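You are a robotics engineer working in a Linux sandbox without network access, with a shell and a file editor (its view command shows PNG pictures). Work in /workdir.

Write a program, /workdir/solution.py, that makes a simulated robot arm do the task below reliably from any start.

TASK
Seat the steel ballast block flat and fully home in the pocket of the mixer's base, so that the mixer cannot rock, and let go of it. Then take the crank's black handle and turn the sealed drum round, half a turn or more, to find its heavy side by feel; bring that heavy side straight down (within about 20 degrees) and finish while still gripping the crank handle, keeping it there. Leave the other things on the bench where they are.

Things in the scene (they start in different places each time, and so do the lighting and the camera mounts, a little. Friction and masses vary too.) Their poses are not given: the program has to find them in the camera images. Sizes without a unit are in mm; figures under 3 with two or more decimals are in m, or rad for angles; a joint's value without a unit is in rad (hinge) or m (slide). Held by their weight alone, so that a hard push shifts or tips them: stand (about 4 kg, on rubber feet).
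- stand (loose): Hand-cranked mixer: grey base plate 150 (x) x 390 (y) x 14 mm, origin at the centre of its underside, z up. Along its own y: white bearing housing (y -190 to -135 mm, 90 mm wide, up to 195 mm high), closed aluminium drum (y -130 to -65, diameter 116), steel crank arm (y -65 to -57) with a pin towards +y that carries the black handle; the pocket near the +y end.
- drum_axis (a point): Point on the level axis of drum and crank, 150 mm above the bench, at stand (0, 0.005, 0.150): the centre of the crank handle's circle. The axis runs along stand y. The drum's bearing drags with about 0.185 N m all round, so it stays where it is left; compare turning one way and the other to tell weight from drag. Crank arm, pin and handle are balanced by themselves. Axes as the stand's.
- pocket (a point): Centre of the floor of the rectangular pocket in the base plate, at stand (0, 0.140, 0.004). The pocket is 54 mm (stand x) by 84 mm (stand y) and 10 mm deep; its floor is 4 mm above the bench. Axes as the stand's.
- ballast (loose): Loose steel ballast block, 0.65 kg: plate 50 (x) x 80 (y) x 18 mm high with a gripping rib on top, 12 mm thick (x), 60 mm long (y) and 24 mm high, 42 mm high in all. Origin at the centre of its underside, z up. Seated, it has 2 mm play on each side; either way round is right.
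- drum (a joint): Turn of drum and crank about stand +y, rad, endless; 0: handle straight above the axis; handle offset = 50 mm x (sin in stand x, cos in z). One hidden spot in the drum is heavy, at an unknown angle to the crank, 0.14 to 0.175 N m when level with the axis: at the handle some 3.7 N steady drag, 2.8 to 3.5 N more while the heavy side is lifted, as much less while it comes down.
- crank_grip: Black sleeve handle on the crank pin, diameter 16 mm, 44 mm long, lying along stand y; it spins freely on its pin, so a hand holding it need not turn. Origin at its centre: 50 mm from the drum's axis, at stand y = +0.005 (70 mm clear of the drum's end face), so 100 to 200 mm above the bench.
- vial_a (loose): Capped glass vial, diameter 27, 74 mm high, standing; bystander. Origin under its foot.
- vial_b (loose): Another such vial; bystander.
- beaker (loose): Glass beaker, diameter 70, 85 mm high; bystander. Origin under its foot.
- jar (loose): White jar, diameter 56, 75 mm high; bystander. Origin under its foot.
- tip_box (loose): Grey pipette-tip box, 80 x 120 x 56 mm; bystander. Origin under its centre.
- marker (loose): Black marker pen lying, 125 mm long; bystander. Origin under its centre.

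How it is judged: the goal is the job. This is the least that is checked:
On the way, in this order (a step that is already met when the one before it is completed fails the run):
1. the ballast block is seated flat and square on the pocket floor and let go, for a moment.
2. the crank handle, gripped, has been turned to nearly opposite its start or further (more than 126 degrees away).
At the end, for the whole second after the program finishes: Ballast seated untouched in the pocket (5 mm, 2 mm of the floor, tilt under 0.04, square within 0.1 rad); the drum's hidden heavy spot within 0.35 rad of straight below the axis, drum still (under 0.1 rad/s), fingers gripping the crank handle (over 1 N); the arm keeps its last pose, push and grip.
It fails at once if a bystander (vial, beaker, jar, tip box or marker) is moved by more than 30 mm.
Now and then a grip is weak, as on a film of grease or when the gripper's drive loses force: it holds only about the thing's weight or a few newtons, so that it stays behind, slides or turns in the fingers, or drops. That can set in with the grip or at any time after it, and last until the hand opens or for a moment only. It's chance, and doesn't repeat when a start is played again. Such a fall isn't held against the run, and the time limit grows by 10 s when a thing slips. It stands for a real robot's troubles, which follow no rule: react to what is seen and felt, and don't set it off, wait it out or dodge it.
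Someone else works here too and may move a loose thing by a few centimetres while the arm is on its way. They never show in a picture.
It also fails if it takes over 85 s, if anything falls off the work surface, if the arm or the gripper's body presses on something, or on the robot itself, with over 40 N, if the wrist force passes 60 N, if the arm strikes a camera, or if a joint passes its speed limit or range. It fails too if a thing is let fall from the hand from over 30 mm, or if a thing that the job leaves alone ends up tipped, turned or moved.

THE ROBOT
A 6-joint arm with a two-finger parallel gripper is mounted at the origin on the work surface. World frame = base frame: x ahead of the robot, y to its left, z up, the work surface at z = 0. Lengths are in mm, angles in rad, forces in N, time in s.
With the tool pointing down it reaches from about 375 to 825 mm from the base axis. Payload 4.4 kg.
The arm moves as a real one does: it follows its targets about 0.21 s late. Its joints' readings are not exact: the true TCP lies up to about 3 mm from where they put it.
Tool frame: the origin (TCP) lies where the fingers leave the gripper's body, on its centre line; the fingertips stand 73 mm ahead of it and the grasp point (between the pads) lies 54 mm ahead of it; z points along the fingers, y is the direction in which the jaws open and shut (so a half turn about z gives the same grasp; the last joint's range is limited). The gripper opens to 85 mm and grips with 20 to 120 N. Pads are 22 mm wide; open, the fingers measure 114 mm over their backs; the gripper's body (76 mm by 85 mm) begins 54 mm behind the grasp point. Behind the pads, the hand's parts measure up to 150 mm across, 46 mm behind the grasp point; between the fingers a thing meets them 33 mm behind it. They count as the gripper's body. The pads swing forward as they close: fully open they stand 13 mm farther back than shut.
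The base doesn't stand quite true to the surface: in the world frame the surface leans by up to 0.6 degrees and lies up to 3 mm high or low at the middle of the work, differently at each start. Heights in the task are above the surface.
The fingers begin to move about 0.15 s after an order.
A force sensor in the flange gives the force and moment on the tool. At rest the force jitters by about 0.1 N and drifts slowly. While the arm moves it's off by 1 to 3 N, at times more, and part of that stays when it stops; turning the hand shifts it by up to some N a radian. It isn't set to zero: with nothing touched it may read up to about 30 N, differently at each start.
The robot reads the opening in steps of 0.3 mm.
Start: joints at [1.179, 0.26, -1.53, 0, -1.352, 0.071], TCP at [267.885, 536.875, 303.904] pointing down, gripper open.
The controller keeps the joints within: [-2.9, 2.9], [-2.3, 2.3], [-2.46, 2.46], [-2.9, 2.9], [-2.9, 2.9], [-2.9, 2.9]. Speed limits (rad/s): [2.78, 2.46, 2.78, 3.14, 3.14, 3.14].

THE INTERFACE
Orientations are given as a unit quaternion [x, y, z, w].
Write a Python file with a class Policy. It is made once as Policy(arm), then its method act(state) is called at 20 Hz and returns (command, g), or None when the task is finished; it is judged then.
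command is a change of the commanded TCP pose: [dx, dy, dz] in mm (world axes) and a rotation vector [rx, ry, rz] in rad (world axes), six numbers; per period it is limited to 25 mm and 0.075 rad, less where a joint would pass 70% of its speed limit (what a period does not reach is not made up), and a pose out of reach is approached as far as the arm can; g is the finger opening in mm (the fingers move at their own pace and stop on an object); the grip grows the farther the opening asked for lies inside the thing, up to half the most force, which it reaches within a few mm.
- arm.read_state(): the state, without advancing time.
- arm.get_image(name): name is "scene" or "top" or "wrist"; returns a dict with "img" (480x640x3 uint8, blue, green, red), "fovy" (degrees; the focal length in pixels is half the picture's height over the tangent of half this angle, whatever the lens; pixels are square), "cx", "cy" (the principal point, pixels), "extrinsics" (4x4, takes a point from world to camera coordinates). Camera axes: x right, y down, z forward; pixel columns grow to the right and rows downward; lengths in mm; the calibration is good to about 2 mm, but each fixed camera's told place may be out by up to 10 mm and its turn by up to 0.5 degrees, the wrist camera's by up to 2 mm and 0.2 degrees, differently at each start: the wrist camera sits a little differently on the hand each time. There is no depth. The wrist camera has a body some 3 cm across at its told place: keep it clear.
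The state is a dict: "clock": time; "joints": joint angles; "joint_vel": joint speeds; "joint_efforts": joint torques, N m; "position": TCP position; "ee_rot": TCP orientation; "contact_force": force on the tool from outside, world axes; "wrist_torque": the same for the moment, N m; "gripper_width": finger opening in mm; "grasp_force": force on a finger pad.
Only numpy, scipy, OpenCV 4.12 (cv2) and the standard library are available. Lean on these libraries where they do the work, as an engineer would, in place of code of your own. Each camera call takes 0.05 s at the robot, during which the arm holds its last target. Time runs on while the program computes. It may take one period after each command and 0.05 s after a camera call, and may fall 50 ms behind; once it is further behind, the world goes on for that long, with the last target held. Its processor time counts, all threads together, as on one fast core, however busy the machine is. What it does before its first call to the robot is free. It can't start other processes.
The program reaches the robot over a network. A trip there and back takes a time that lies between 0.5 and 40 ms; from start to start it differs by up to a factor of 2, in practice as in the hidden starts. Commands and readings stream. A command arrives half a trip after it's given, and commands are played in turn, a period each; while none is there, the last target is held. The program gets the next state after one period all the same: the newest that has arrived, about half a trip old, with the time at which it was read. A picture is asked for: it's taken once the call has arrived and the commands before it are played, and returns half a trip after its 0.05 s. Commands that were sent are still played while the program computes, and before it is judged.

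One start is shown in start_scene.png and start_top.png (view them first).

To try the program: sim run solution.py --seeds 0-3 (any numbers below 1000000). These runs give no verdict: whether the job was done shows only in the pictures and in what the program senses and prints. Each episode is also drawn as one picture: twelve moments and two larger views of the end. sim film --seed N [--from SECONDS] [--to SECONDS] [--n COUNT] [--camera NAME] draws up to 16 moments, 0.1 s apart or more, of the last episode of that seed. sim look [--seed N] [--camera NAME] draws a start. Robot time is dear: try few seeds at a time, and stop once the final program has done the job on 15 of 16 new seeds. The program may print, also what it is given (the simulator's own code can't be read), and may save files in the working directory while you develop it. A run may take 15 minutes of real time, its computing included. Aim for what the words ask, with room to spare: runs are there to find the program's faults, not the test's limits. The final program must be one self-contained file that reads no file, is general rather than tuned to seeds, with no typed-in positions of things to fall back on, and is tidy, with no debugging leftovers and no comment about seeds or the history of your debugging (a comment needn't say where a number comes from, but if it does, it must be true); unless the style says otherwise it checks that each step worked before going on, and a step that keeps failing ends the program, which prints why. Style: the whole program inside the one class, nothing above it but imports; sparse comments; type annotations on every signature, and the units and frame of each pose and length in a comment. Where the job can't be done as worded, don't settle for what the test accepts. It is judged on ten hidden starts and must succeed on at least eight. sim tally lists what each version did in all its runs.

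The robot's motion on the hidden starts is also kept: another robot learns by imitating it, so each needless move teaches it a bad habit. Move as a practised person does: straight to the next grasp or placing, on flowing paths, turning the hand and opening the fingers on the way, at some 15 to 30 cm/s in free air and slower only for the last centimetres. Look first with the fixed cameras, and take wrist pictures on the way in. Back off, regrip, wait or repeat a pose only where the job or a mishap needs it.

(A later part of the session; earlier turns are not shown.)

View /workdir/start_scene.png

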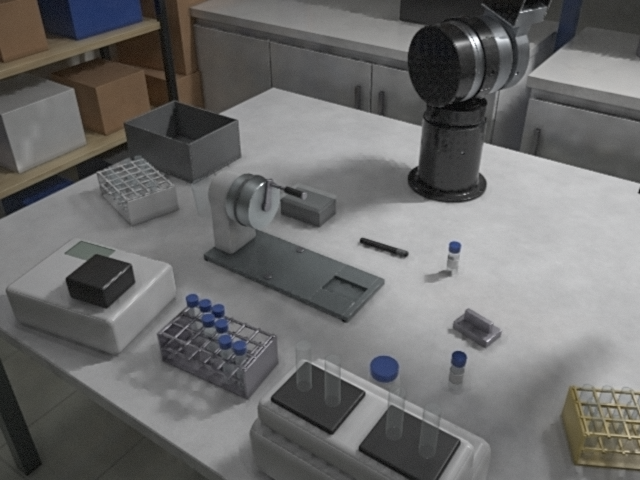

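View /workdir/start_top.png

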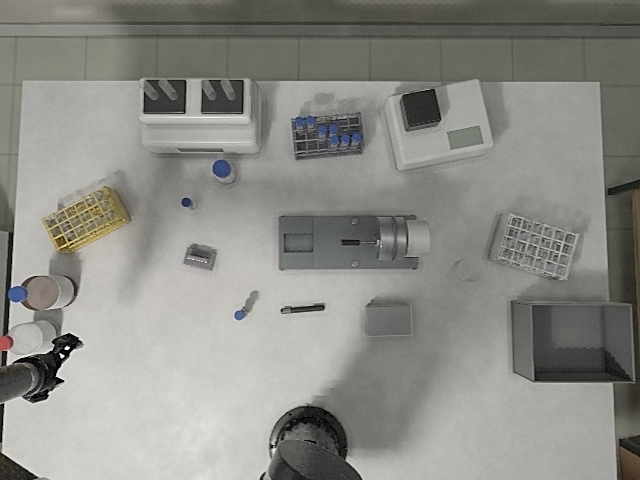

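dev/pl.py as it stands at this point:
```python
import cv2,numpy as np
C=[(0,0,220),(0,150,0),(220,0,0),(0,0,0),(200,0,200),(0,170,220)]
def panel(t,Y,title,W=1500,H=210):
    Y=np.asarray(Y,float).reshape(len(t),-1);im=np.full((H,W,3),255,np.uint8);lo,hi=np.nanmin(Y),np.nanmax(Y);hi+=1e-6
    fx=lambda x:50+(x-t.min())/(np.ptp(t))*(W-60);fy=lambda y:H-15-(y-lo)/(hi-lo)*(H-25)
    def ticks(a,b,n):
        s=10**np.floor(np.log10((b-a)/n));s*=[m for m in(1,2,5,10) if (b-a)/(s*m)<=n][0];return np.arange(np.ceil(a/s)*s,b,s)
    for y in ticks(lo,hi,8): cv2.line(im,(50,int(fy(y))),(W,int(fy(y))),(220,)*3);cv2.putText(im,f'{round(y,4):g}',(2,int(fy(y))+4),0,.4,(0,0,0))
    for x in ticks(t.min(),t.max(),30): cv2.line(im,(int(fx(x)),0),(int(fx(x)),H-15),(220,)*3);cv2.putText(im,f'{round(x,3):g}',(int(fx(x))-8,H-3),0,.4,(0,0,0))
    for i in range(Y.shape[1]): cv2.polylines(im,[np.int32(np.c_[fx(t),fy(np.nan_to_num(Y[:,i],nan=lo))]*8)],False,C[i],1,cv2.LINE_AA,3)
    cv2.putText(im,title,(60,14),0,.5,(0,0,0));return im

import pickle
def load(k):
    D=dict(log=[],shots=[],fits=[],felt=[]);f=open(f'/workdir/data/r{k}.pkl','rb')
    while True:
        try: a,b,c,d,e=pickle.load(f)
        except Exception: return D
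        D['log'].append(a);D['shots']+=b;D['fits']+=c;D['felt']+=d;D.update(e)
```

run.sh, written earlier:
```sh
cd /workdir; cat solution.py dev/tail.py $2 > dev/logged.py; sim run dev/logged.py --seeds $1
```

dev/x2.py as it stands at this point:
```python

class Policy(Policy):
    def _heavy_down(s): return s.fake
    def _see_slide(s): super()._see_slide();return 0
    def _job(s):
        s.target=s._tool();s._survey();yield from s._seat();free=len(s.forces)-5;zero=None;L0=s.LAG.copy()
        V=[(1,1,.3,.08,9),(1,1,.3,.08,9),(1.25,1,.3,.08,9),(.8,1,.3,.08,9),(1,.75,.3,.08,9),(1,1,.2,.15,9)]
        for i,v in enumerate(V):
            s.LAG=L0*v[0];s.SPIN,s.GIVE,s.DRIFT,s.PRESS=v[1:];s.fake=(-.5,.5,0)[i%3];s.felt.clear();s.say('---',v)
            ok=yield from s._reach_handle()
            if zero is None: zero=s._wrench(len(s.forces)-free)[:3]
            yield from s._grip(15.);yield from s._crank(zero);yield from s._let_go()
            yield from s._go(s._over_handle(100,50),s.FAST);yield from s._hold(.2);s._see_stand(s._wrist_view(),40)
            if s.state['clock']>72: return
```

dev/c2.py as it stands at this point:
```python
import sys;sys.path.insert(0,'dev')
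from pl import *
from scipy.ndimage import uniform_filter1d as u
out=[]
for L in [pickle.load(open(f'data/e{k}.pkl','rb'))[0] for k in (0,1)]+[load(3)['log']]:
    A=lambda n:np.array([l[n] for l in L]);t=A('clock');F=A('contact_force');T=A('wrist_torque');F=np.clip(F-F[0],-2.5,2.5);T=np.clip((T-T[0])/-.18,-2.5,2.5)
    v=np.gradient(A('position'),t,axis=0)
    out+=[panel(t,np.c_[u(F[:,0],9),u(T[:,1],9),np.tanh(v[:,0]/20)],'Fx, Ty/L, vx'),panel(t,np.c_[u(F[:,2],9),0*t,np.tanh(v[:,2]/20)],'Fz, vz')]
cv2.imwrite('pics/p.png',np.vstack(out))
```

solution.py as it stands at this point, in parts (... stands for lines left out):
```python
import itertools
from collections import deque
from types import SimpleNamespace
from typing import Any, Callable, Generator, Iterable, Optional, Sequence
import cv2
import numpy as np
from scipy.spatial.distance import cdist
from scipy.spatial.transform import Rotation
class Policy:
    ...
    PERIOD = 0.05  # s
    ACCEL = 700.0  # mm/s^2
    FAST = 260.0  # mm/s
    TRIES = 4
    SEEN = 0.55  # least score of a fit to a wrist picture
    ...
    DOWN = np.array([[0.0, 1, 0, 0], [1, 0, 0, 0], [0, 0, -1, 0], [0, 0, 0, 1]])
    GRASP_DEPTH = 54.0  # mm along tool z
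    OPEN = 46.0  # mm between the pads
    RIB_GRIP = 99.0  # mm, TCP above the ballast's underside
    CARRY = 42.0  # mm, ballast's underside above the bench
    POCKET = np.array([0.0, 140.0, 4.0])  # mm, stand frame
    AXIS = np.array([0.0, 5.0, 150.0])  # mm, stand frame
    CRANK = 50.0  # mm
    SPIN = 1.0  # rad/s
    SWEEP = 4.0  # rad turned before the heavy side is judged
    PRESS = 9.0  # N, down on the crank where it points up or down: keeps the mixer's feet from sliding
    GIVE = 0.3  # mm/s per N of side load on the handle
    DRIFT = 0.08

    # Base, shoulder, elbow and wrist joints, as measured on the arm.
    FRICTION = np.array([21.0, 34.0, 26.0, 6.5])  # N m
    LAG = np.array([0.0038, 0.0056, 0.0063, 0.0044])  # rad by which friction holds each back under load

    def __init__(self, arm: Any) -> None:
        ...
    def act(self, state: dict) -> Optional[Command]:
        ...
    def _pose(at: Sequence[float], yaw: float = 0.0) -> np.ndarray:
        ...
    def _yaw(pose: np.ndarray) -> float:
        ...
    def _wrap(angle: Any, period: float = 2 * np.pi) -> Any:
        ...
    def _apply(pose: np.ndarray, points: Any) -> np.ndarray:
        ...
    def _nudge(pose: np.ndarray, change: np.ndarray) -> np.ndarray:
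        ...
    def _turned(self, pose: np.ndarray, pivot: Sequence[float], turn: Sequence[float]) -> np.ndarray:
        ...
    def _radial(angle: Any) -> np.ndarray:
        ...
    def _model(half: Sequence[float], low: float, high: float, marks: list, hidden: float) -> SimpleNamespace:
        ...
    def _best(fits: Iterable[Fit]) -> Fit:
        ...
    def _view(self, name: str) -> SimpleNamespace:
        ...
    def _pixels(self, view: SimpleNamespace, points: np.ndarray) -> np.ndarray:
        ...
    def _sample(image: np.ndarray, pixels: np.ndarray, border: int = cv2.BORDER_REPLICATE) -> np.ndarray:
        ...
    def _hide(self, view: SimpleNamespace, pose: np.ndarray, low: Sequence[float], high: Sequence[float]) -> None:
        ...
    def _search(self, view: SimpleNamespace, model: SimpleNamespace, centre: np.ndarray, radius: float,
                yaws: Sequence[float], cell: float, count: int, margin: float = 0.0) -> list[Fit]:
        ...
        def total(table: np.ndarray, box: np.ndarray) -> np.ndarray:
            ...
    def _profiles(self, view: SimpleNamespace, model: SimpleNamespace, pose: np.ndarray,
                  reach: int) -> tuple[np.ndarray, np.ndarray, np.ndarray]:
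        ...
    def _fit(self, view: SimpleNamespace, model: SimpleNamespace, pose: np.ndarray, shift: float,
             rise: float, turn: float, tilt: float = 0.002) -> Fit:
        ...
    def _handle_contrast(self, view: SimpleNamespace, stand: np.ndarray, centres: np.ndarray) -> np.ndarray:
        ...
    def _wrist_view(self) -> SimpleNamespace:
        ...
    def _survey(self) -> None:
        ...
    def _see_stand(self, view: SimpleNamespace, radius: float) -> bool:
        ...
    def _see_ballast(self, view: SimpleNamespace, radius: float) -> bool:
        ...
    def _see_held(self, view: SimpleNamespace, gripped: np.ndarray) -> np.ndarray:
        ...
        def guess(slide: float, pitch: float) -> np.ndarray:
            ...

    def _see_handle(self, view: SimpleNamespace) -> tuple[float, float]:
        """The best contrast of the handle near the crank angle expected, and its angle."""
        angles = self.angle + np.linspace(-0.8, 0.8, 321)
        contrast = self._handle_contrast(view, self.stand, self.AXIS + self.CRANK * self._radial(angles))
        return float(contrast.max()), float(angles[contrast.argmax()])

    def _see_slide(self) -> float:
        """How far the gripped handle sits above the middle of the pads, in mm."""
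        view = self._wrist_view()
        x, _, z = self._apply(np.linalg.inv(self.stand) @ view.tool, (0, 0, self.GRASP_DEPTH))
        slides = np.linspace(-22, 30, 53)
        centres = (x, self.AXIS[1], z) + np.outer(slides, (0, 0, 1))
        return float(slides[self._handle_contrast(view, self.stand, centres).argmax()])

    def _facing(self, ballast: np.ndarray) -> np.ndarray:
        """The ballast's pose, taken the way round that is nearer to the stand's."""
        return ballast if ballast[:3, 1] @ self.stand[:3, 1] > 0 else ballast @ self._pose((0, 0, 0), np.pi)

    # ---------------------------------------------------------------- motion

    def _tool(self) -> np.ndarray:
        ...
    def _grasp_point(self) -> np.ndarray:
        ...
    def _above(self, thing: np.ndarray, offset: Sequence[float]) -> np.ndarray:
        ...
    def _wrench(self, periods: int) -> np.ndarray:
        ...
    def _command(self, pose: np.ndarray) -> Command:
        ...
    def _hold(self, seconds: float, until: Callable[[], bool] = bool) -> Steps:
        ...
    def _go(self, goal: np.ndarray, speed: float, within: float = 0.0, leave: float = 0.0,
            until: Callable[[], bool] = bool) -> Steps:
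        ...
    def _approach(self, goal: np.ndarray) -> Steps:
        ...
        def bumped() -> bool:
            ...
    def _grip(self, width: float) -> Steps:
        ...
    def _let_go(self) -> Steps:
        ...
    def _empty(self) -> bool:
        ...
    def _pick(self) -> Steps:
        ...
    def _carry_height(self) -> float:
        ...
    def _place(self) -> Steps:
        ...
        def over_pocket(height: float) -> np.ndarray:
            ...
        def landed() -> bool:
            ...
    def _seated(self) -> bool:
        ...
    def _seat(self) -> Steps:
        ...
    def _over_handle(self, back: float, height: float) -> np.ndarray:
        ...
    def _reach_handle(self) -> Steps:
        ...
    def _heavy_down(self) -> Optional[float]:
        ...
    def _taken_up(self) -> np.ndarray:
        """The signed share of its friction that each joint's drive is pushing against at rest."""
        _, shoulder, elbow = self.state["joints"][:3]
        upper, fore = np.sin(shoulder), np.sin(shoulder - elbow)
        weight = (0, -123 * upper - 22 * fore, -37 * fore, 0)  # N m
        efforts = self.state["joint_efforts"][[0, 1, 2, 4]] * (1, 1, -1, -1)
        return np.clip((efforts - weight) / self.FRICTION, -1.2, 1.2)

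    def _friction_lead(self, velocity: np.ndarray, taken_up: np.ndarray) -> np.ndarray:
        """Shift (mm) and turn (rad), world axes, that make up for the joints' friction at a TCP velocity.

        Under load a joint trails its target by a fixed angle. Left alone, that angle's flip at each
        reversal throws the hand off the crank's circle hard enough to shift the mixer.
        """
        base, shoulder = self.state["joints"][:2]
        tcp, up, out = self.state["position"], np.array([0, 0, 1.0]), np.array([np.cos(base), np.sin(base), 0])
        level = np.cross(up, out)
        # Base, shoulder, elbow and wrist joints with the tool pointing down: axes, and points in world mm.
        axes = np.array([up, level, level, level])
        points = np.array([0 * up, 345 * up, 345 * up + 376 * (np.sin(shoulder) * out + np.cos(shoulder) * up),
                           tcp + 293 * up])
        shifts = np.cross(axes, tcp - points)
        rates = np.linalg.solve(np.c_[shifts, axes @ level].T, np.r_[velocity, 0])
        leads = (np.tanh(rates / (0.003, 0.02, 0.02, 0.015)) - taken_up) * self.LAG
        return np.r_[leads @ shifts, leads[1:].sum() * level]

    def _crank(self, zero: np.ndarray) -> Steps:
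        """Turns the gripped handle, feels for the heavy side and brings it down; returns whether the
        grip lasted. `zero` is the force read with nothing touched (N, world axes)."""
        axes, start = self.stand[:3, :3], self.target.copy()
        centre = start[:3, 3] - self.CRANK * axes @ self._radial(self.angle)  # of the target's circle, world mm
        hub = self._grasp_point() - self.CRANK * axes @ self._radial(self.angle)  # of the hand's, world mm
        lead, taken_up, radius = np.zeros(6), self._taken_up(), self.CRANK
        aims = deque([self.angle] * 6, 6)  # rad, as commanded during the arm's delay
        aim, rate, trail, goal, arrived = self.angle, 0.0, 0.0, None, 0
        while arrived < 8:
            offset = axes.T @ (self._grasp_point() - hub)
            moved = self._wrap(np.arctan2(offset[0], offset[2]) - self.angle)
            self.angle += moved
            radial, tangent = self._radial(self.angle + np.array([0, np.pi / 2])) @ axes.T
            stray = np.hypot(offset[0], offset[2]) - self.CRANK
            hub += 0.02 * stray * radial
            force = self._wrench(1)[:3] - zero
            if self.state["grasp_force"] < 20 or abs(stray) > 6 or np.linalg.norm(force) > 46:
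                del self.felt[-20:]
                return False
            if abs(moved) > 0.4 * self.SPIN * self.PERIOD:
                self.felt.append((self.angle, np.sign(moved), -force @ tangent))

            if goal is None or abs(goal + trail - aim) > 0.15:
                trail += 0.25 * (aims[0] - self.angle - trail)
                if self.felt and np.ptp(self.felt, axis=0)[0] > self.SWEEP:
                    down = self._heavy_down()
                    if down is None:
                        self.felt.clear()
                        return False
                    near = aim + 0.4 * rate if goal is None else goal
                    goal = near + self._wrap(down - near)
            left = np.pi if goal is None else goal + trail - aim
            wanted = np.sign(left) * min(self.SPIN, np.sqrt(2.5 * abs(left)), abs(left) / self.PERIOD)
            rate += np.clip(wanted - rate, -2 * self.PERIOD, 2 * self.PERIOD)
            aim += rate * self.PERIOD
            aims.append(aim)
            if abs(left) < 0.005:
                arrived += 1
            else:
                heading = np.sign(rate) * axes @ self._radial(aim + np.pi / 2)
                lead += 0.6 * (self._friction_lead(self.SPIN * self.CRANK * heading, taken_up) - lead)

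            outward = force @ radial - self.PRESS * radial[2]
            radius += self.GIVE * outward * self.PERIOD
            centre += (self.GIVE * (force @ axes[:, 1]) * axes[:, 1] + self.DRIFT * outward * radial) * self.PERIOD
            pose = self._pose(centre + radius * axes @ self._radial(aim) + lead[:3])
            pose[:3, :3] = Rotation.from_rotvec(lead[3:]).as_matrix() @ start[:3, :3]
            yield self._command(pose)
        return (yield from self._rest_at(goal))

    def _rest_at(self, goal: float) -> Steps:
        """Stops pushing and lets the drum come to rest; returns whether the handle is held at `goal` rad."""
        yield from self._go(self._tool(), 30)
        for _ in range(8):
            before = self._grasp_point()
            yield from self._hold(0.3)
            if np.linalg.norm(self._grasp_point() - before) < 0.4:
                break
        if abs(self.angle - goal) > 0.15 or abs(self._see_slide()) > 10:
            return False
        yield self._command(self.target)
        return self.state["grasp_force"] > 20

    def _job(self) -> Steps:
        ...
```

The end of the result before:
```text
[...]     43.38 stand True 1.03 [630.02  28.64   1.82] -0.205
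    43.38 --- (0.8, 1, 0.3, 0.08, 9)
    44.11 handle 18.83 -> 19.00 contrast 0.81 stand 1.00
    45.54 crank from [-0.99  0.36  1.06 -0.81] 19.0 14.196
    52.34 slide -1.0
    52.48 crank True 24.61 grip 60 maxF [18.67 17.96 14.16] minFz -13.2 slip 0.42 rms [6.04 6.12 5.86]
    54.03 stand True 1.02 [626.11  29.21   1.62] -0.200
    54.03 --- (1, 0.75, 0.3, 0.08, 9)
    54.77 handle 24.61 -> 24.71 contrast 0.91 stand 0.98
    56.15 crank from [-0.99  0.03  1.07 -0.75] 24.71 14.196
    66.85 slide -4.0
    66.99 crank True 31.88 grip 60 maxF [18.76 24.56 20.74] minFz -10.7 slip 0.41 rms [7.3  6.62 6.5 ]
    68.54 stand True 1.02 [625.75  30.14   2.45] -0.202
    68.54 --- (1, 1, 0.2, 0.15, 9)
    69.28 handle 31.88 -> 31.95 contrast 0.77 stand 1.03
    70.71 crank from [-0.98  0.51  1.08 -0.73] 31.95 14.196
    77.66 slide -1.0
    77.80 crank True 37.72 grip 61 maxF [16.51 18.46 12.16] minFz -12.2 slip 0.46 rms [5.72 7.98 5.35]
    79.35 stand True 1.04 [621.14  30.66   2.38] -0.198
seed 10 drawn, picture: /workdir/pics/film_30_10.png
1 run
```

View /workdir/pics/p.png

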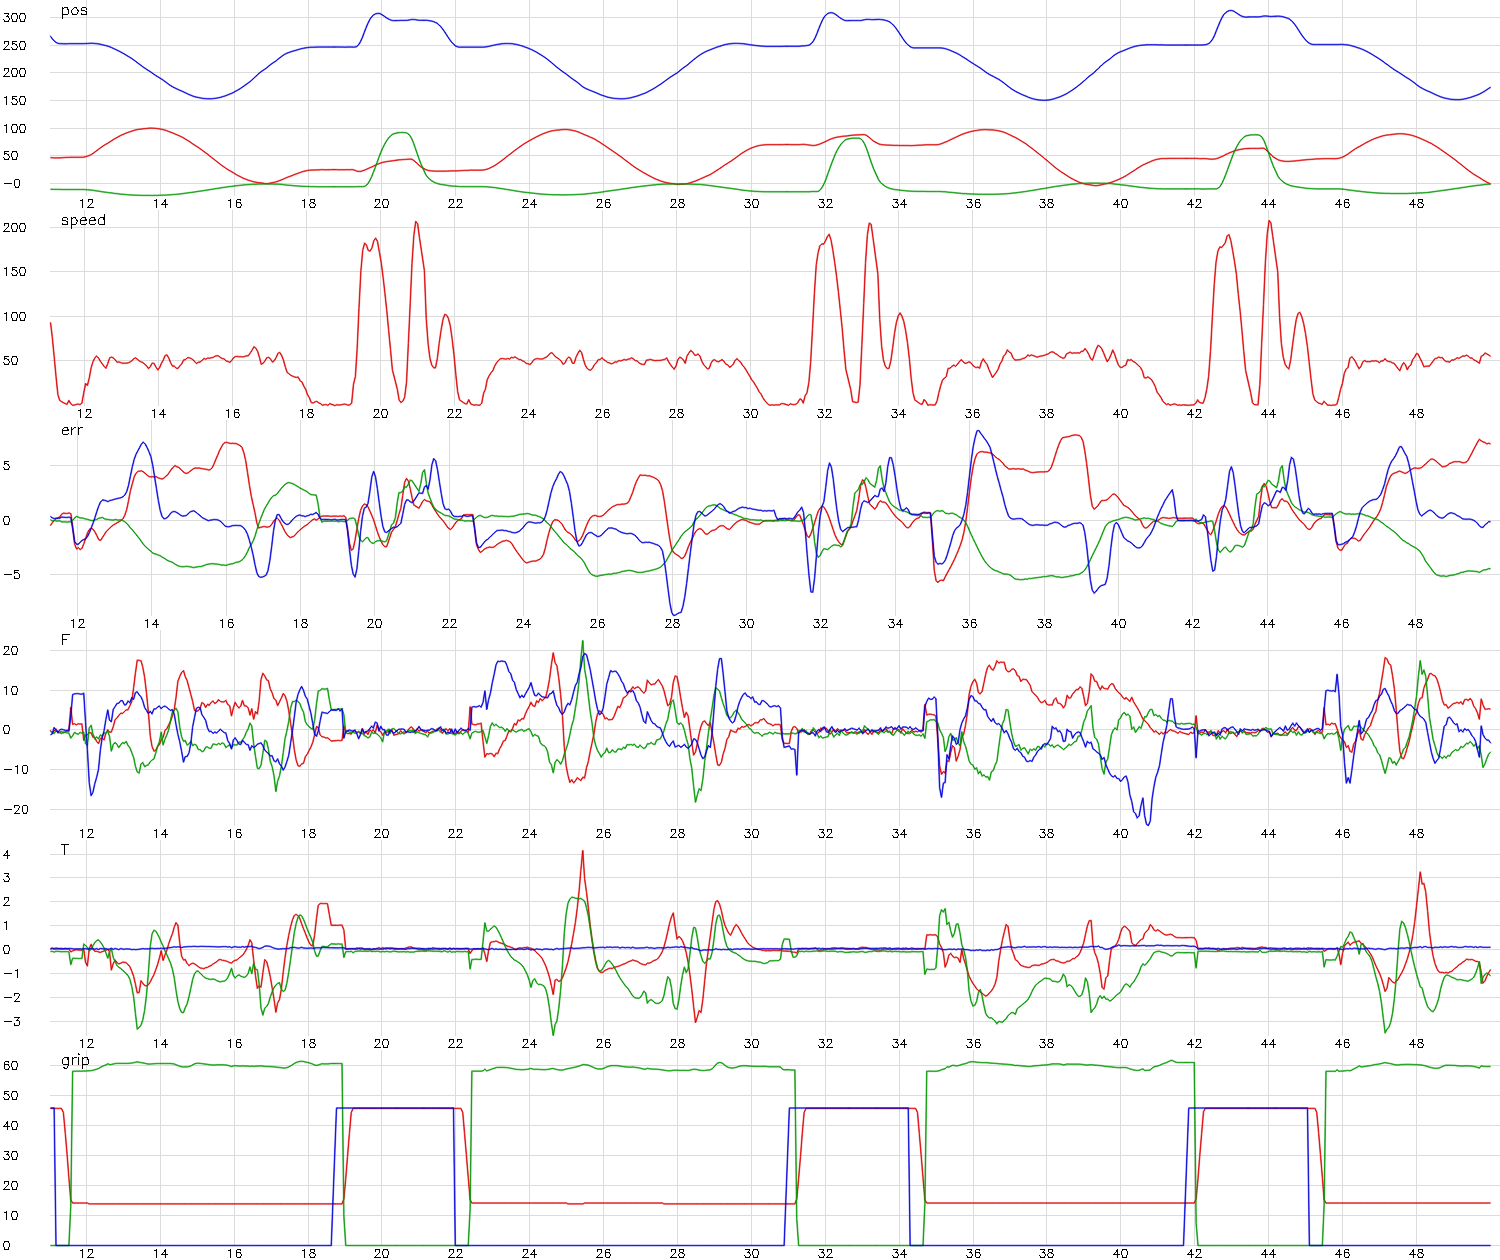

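```bash
cd /workdir; sed -i 's|np.tanh(rates / (0.003, 0.02, 0.02, 0.015))|np.tanh(rates / (0.003, 0.02, 0.02, 0.015) / self.SOFT)|; s|^    DRIFT = 0.08|    DRIFT = 0.08\n    SOFT = 1.0\n    AHEAD = 0.0|; s|self._radial(aim + np.pi / 2)$|self._radial(aim + np.pi / 2 + self.AHEAD * rate)|' solution.py
python3 - <<'E'
import re
s=open('dev/x2.py').read()
s=re.sub(r"V=\[.*","V=[(1,.2,0,1),(1,.2,-.12,1),(.7,.2,0,1),(.7,.2,-.12,1),(1,.2,-.22,1),(.5,.5,0,1)]",s).replace("s.SPIN,s.GIVE,s.DRIFT,s.PRESS=v[1:]","s.SOFT,s.AHEAD,s.SPIN=v[1:]").replace("(-.5,.5,0)[i%3]","0")
open('dev/x2.py','w').write(s)
E
bash dev/run.sh 10-10 dev/x2.py | grep -v 'held\|ballast\|drag\|slide\|handle\|from'
cat > dev/c4.py <<'E'
import sys;sys.path.insert(0,'dev')
from pl import *
out=[]
for k in sys.argv[1:]:
    D=load(k);L=D['log'];A=lambda n:np.array([l[n] for l in L]);g=A('grasp_force')>30;st=np.where(np.diff(g*1)>0)[0][1:];en=np.r_[np.where(np.diff(g*1)<0)[0],len(g)][1:]
    for a,b in zip(st,en):
        an=A('angle')[a:b];an=an-np.round(an[0]/2/np.pi)*2*np.pi;f=(A('contact_force')[a:b]-D['zero'][:3])@D['stand'][:3,:3];t=A('clock')[a:b]
        out.append(panel(t-t[0],np.c_[f[:,0]*np.sin(an)+f[:,2]*np.cos(an),f[:,1],an*3,np.sign(A('joint_vel')[a:b,1].round(2))*4,np.sign(A('joint_vel')[a:b,2].round(2))*2],f'{k} Fr Fy angle*3 sh el',950,260))
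out+=[out[0]*0]*(len(out)%2);cv2.imwrite('pics/p.png',np.vstack([np.hstack(out[i:i+2]) for i in range(0,len(out),2)]))
E
python3 dev/c4.py 15
```

View /workdir/pics/p.png

```text
seed 10: ran (78.93 s, 0.25 s of it while the program computed)
  peaks (forces smoothed over 0.04 s; joint_speed as a share of its limit): {'wrist_N': 32.59, 'joint_speed': 0.39}
  printed:
    log 15
     3.72 pick True 10.374 63
     3.72 carry 42.0 127.0
     5.35 stand True 0.82 [642.63  23.53   0.18] -0.208
     5.88 stand True 0.85 [641.74  25.5    3.56] -0.210
     8.38 place True [ 1.86  0.37 99.37]
     9.43 stand True 0.91 [641.77  25.89   3.22] -0.216
     9.43 seated True 1.08 [0.24 0.09 1.23] yaw -0.001 tilt [0. 0.]
     9.43 --- (1, 0.2, 0, 1)
    19.28 crank True 6.28 grip 61 maxF [18.02 13.87 16.56] minFz -16.6 slip 0.37 rms [5.11 3.45 5.61]
    20.83 stand True 1.02 [641.58  25.82   1.65] -0.216
    20.83 --- (1, 0.2, -0.12, 1)
    30.59 crank True 12.54 grip 60 maxF [15.69  8.42 20.48] minFz -20.5 slip 0.39 rms [4.87 2.86 6.15]
    32.14 stand True 1.02 [638.61  26.26   1.72] -0.212
    32.14 --- (0.7, 0.2, 0, 1)
    41.90 crank True 18.85 grip 60 maxF [23.21 13.19 13.3 ] minFz -7.6 slip 0.43 rms [5.59 4.04 5.06]
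    43.45 stand True 1.03 [636.67  26.58   1.88] -0.210
    43.45 --- (0.7, 0.2, -0.12, 1)
    53.26 crank True 25.11 grip 60 maxF [17.65 12.   29.95] minFz -9.3 slip 0.41 rms [6.79 3.3  6.98]
    54.81 stand True 1.03 [634.82  26.88   1.92] -0.207
    54.81 --- (1, 0.2, -0.22, 1)
    64.57 crank True 31.4 grip 61 maxF [19.06 12.1  19.91] minFz -19.9 slip 0.41 rms [5.53 3.76 6.18]
    66.12 stand True 1.03 [629.87  27.64   2.02] -0.200
    66.12 --- (0.5, 0.5, 0, 1)
    75.97 crank True 37.7 grip 60 maxF [21.44 23.31 20.96] minFz -4.7 slip 0.41 rms [8.94 5.85 6.37]
    77.53 stand True 1.02 [627.17  27.66   2.04] -0.197
seed 10 drawn, picture: /workdir/pics/film_31_10.png
1 run
```

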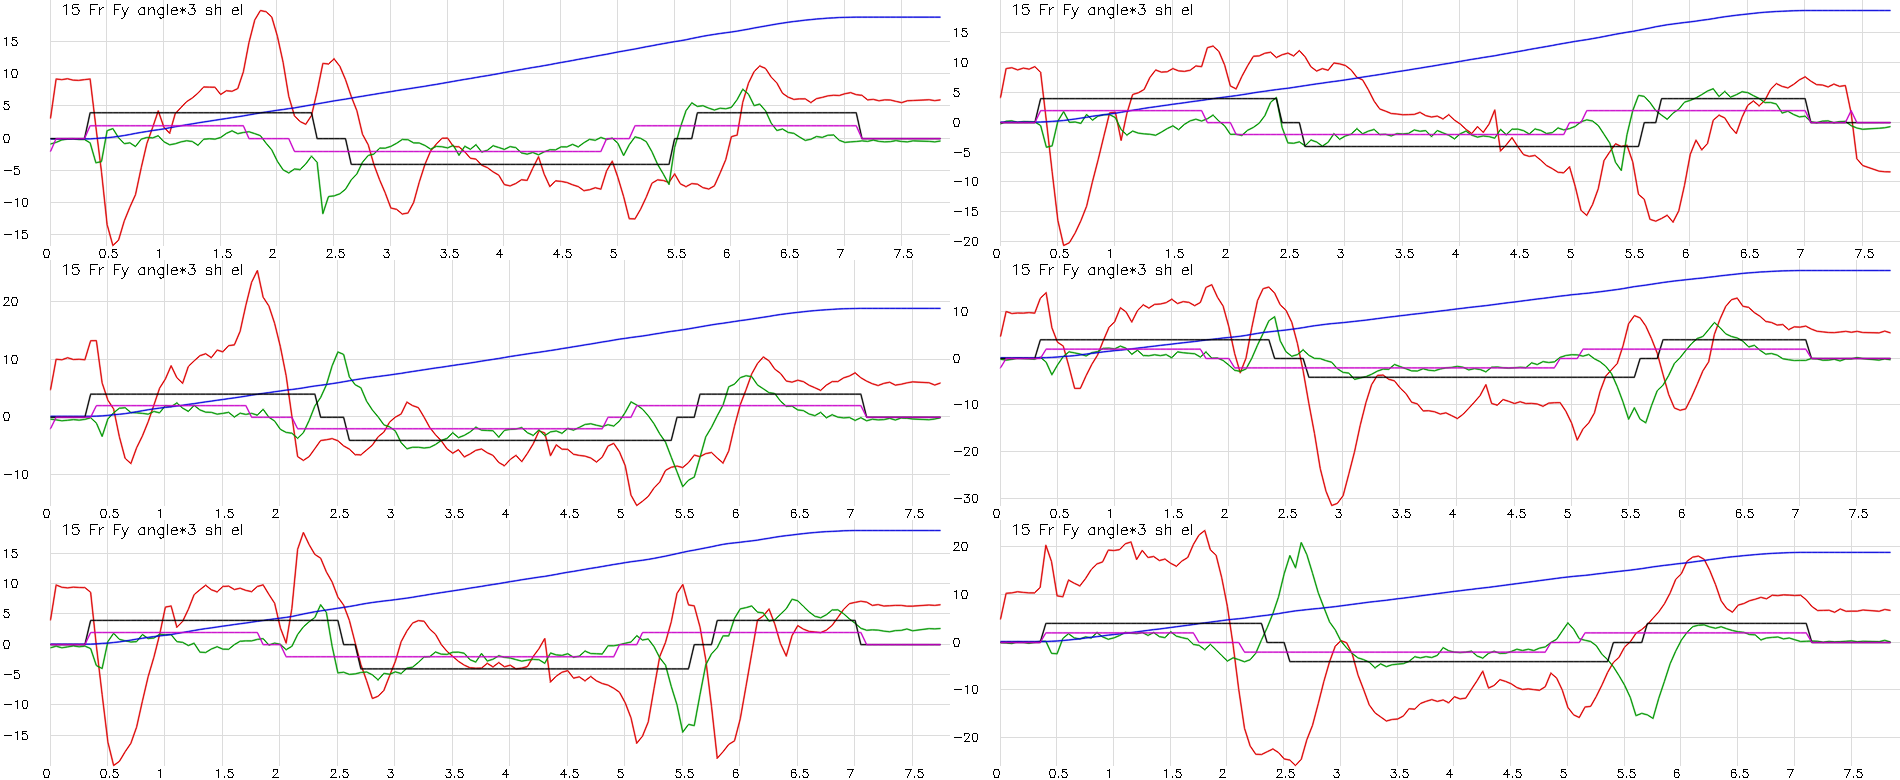

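```bash
cd /workdir; sed -i 's|SOFT = 1.0|SOFT = 0.2|; s|AHEAD = 0.0|AHEAD = -0.05|' solution.py
python3 - <<'E'
import re
s=open('dev/x2.py').read()
s=re.sub(r"V=\[.*","V=[(1,.6,.08,.3),(1,.6,.16,.25),(1,.3,.08,.3),(1,.6,.08,.3),(1,.6,.08,.4),(1,1,.16,.3)]",s).replace("s.SOFT,s.AHEAD,s.SPIN=v[1:]","s.EL,s.DRIFT,s.GIVE=v[1:]").replace("s.fake=0;","s.fake=(-.4,.4,0,0,.5,2.5)[i];")
s=s.replace("    def _job","    def _taken_up(s): return super()._taken_up()*(1,1,s.EL,1)\n    def _job")
open('dev/x2.py','w').write(s)
E
bash dev/run.sh 9-9 dev/x2.py | grep -v 'held\|ballast\|drag\|handle\|from'; python3 dev/c4.py 16
```

View /workdir/pics/p.png

```text
seed 9: ran (80.68 s, 0.3 s of it while the program computed)
  printed:
    log 16
     3.74 pick True 10.374 63
     3.74 carry 42.0 137.0
     5.47 stand True 0.74 [584.74  39.12   3.12] 0.168
     5.96 stand True 0.84 [585.35  38.18   3.59] 0.165
     8.38 place True [-0.11  0.38 98.69]
     9.38 stand True 0.79 [585.32  37.97   4.66] 0.163
     9.38 seated True 0.88 [ 0.4  -1.71 -1.78] yaw 0.001 tilt [-0. -0.]
     9.38 --- (1, 0.6, 0.08, 0.3)
    19.15 slide -12.0
    19.28 crank True 5.83 grip 61 maxF [15.04 14.96 20.59] minFz -15.7 slip 0.36 rms [6.79 4.16 7.5 ]
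    20.83 stand True 0.96 [585.7   39.09   4.76] 0.161
    20.83 --- (1, 0.6, 0.16, 0.25)
    31.29 slide -10.0
    31.43 crank True 12.94 grip 59 maxF [15.44 17.09 18.8 ] minFz -17.5 slip 0.39 rms [5.94 4.21 7.65]
    32.98 stand True 0.99 [584.66  39.53   3.11] 0.161
    32.98 --- (1, 0.3, 0.08, 0.3)
    42.13 slide -7.0
    42.27 crank True 18.84 grip 61 maxF [17.97 10.33 19.6 ] minFz -16.4 slip 0.39 rms [6.41 3.49 7.3 ]
    43.82 stand True 0.94 [580.33  39.59   4.02] 0.164
    43.82 --- (1, 0.6, 0.08, 0.3)
    53.33 slide -8.0
    53.46 crank True 25.1 grip 61 maxF [13.98 16.84 19.95] minFz -16.0 slip 0.37 rms [6.66 3.6  6.89]
    55.01 stand True 0.97 [580.18  39.97   4.81] 0.164
    55.01 --- (1, 0.6, 0.08, 0.4)
    65.12 slide -9.0
    65.25 crank True 31.88 grip 60 maxF [14.5  10.53 19.54] minFz -18.3 slip 0.36 rms [6.24 4.13 7.39]
    66.80 stand True 0.97 [577.54  40.     2.78] 0.161
    66.80 --- (1, 1, 0.16, 0.3)
    77.61 slide -6.0
    77.74 crank True 33.97 grip 61 maxF [15.91 13.19 44.87] minFz -12.7 slip 0.43 rms [ 7.89  5.   11.29]
    79.29 stand True 0.93 [575.96  40.59   3.28] 0.162
seed 9 drawn, picture: /workdir/pics/film_32_9.png
1 run
```

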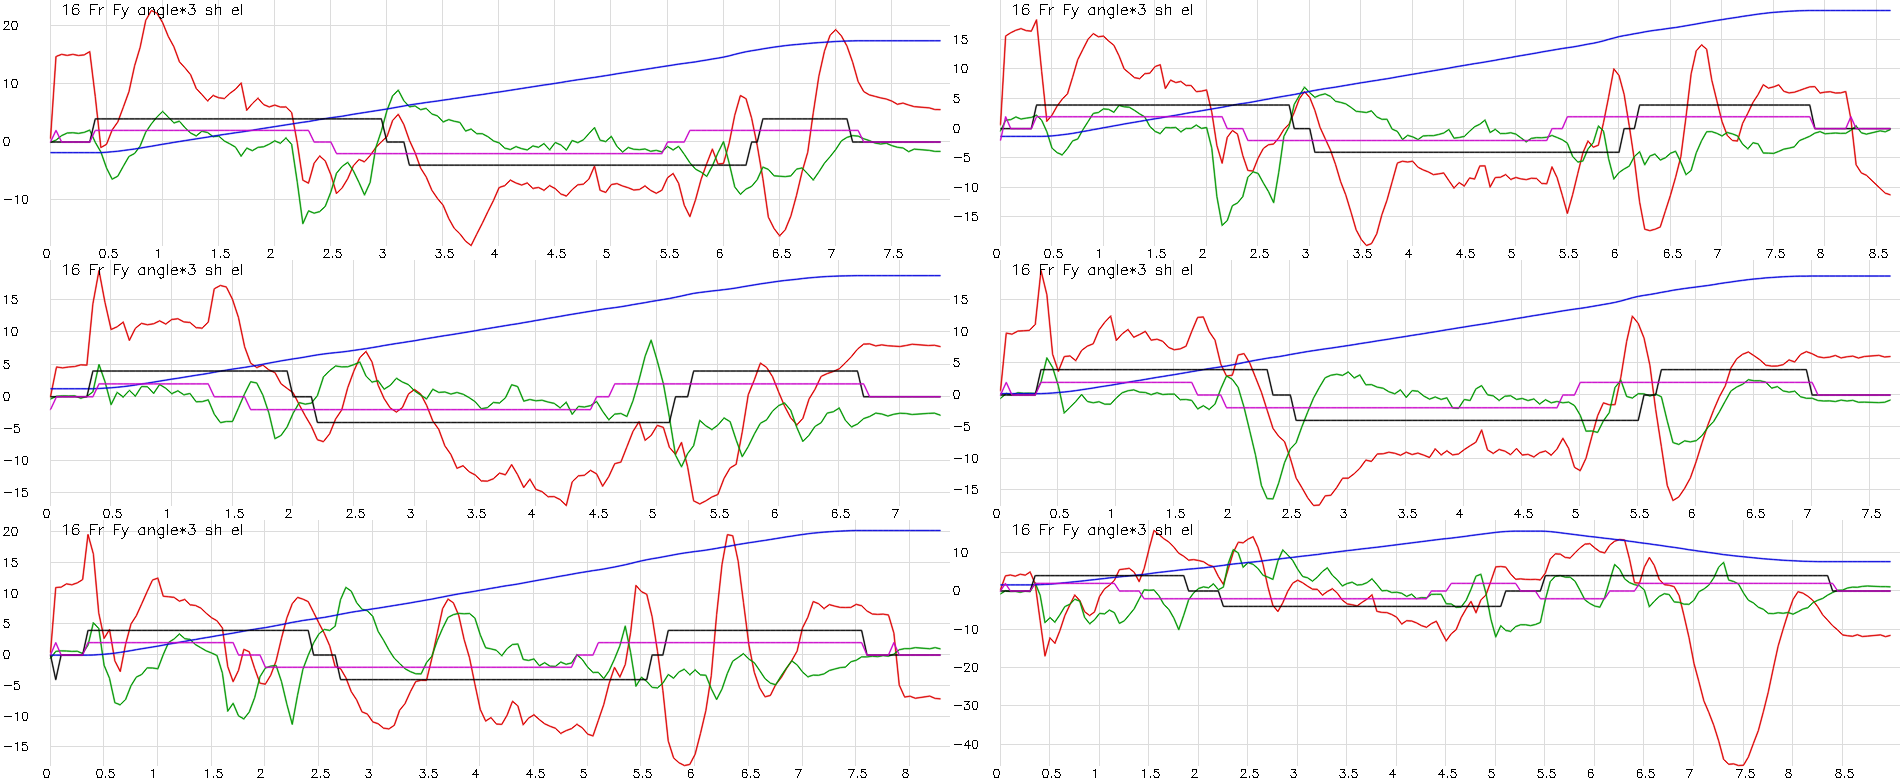

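```bash
cd /workdir; python3 - <<'E'
s=open('solution.py').read()
def rep(a,b):
    global s
    assert a in s,a
    s=s.replace(a,b)
def cut(a,b,new):
    global s
    i=s.index(a);j=s.index(b,i) if b else len(s);s=s[:i]+new+s[j:]
rep("    SOFT = 0.2\n    AHEAD = -0.05\n","    FOLLOW = 1.5\n    RADIUS = 0.08\n")
rep("    DRIFT = 0.08\n","");rep("GIVE = 0.3 ","GIVE = 0.25 ")
rep("(0.003, 0.02, 0.02, 0.015) / self.SOFT","(0.0006, 0.004, 0.004, 0.003)")
rep("self.AHEAD * rate","-0.05 * rate");rep("+ -0.05","- 0.05")
rep("return np.clip((efforts - weight) / self.FRICTION, -1.2, 1.2)","return np.clip((efforts - weight) / self.FRICTION, -1, 1) * (1, 1, 0.7, 1)")
cut("    def _see_slide","    def _facing",'''    def _see_handle_depth(self) -> float:
        """Where the gripped handle sits along the fingers, in mm from the TCP; good for comparing only."""
        view = self._wrist_view()
        depths = self.GRASP_DEPTH + np.arange(-30.0, 31.0)
        contrast = self._handle_contrast(view, view.tool @ self.DOWN, np.outer(depths, (0, 0, -1)))
        return float(depths[contrast.argmax()])

''')
rep("        aim, rate, trail, goal, arrived = self.angle, 0.0, 0.0, None, 0\n","        aim, rate, goal, arrived = self.angle, 0.0, None, 0\n        depth = self._see_handle_depth()\n")
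cut("            if goal is None or abs(goal + trail","            wanted = np.sign","""            if self.felt and np.ptp(self.felt, axis=0)[0] > self.SWEEP and (goal is None or abs(goal - aim) > 0.15):
                down = self._heavy_down()
                if down is None:
                    self.felt.clear()
                    return False
                near = aim + 0.4 * rate if goal is None else goal
                goal = near + self._wrap(down - near)
            behind = self.CRANK * (aims[0] - self.angle)  # mm
            left = np.pi if goal is None else goal - aim
""")
cut("            radius += self.GIVE","            pose = self._pose(centre",'''            side = outward * radial + (force @ axes[:, 1]) * axes[:, 1]
            radius += self.RADIUS * outward * self.PERIOD
            centre += (self.GIVE * side + self.FOLLOW * behind * tangent) * self.PERIOD
''')
rep("self._rest_at(goal))","self._rest_at(goal, depth))")
rep("def _rest_at(self, goal: float)","def _rest_at(self, goal: float, depth: float)")
rep("abs(self._see_slide()) > 10","abs(self._see_handle_depth() - depth) > 9")
open('solution.py','w').write(s)
s=open('dev/tail.py').read().replace("_see_slide","_see_handle_depth");open('dev/tail.py','w').write(s)
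import re
s=open('dev/x2.py').read()
s=re.sub(r"V=\[.*","V=[(1,1.5,.08,.25)]*3+[(1,2.5,.08,.25)]*3",s).replace("s.EL,s.DRIFT,s.GIVE","s.FOLLOW,s.RADIUS,s.GIVE").replace("(-.4,.4,0,0,.5,2.5)[i]","(.4,2.5,-.4,.4,2.5,0)[i]")
s=re.sub(r"    def _taken_up.*\n","",s);s=re.sub(r"    def _see_slide.*\n","",s)
open('dev/x2.py','w').write(s)
E
bash dev/run.sh 9-9 dev/x2.py | grep -v 'held\|ballast\|drag\|handle\|from'; python3 dev/c4.py 17
```

View /workdir/pics/p.png

```text
seed 9: ran (83.47 s, 0.2 s of it while the program computed)
  printed:
    log 17
     3.64 pick True 10.374 63
     3.64 carry 42.0 137.0
     5.38 stand True 0.71 [584.82  39.02   3.18] 0.168
     5.86 stand True 0.84 [585.34  38.25   3.62] 0.163
     8.48 place True [-0.34  0.74 98.05]
     9.48 stand True 0.78 [585.32  37.75   4.58] 0.164
     9.48 seated True 0.82 [ 0.2  -0.47 -0.43] yaw -0.008 tilt [ 0. -0.]
     9.48 --- (1, 1.5, 0.08, 0.25)
    11.60 slide 65.0
    20.33 slide 65.0
    20.47 crank True 6.7 grip 61 maxF [15.74 10.82 15.49] minFz -14.7 slip 0.36 rms [6.95 3.22 6.4 ]
    22.02 stand True 0.97 [585.21  39.29   2.1 ] 0.159
    22.02 --- (1, 1.5, 0.08, 0.25)
    24.12 slide 58.0
    33.05 slide 58.0
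    33.18 crank True 8.8 grip 60 maxF [15.17 13.15 15.29] minFz -11.3 slip 0.38 rms [6.89 5.04 5.07]
    34.73 stand True 0.97 [584.46  39.1    2.76] 0.161
    34.73 --- (1, 1.5, 0.08, 0.25)
    36.80 slide 61.0
    44.38 slide 61.0
    44.51 crank True 12.15 grip 61 maxF [17.76 12.06 14.23] minFz -14.2 slip 0.38 rms [6.43 3.22 7.06]
    46.06 stand True 0.98 [583.68  39.4    4.71] 0.162
    46.06 --- (1, 2.5, 0.08, 0.25)
    48.17 slide 61.0
    56.75 slide 61.0
    56.88 crank True 19.25 grip 61 maxF [16.97 11.7  15.54] minFz -15.5 slip 0.38 rms [7.14 2.57 6.49]
    58.43 stand True 0.97 [583.38  39.73   2.05] 0.160
    58.43 --- (1, 2.5, 0.08, 0.25)
    60.54 slide 58.0
    69.42 slide 57.0
    69.55 crank True 21.36 grip 61 maxF [17.55 11.92 15.89] minFz -9.9 slip 0.38 rms [7.59 4.89 4.81]
    71.10 stand True 0.95 [581.95  39.49   2.87] 0.163
    71.10 --- (1, 2.5, 0.08, 0.25)
    73.17 slide 60.0
    80.40 slide 60.0
    80.53 crank True 25.12 grip 60 maxF [17.91  9.62 14.7 ] minFz -14.2 slip 0.32 rms [6.78 2.59 7.35]
    82.08 stand True 0.95 [581.59  39.47   4.16] 0.165
seed 9 drawn, picture: /workdir/pics/film_33_9.png
1 run
```

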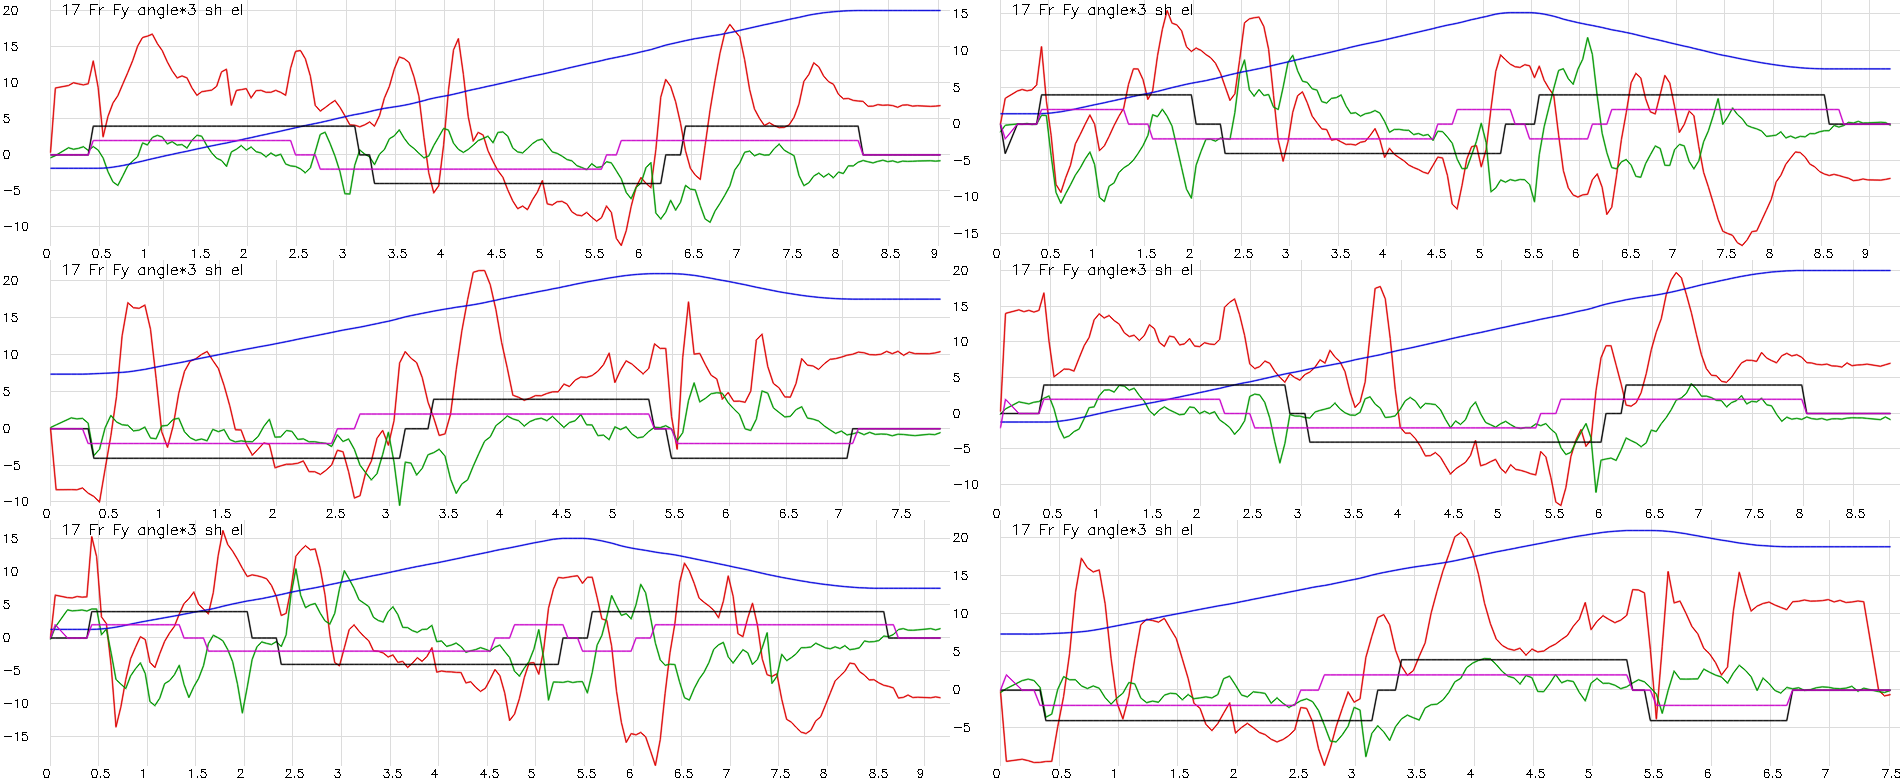

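```bash
cd /workdir; cat > dev/c5.py <<'E'
import sys;sys.path.insert(0,'dev')
from pl import *
out=[]
for k in sys.argv[1:]:
    D=load(k);t0=D['shots'][7 if int(k)>=10 else 6][1];L=[l for l in D['log'] if t0-.1<l['clock']<t0+2.8];A=lambda n:np.array([l[n] for l in L]);t=A('clock')-t0;p=A('position');c=A('cmd');i=np.argmin(abs(t-1.3))
    out.append(panel(t[4:],np.clip(np.c_[(p-c[i])[:,:2],(p[:,2]-p[-8:,2].min())/5,A('joint_vel')[:,1]*30,A('joint_vel')[:,2]*30],-4,6)[4:],f'{k} ex ey height/5 sh el',630,260))
out+=[out[0]*0]*(-len(out)%3);cv2.imwrite('pics/p.png',np.vstack([np.hstack(out[i:i+3]) for i in range(0,len(out),3)]))
E
python3 dev/c5.py 1 2 3 5 8 13 12 10 11
```

View /workdir/pics/p.png

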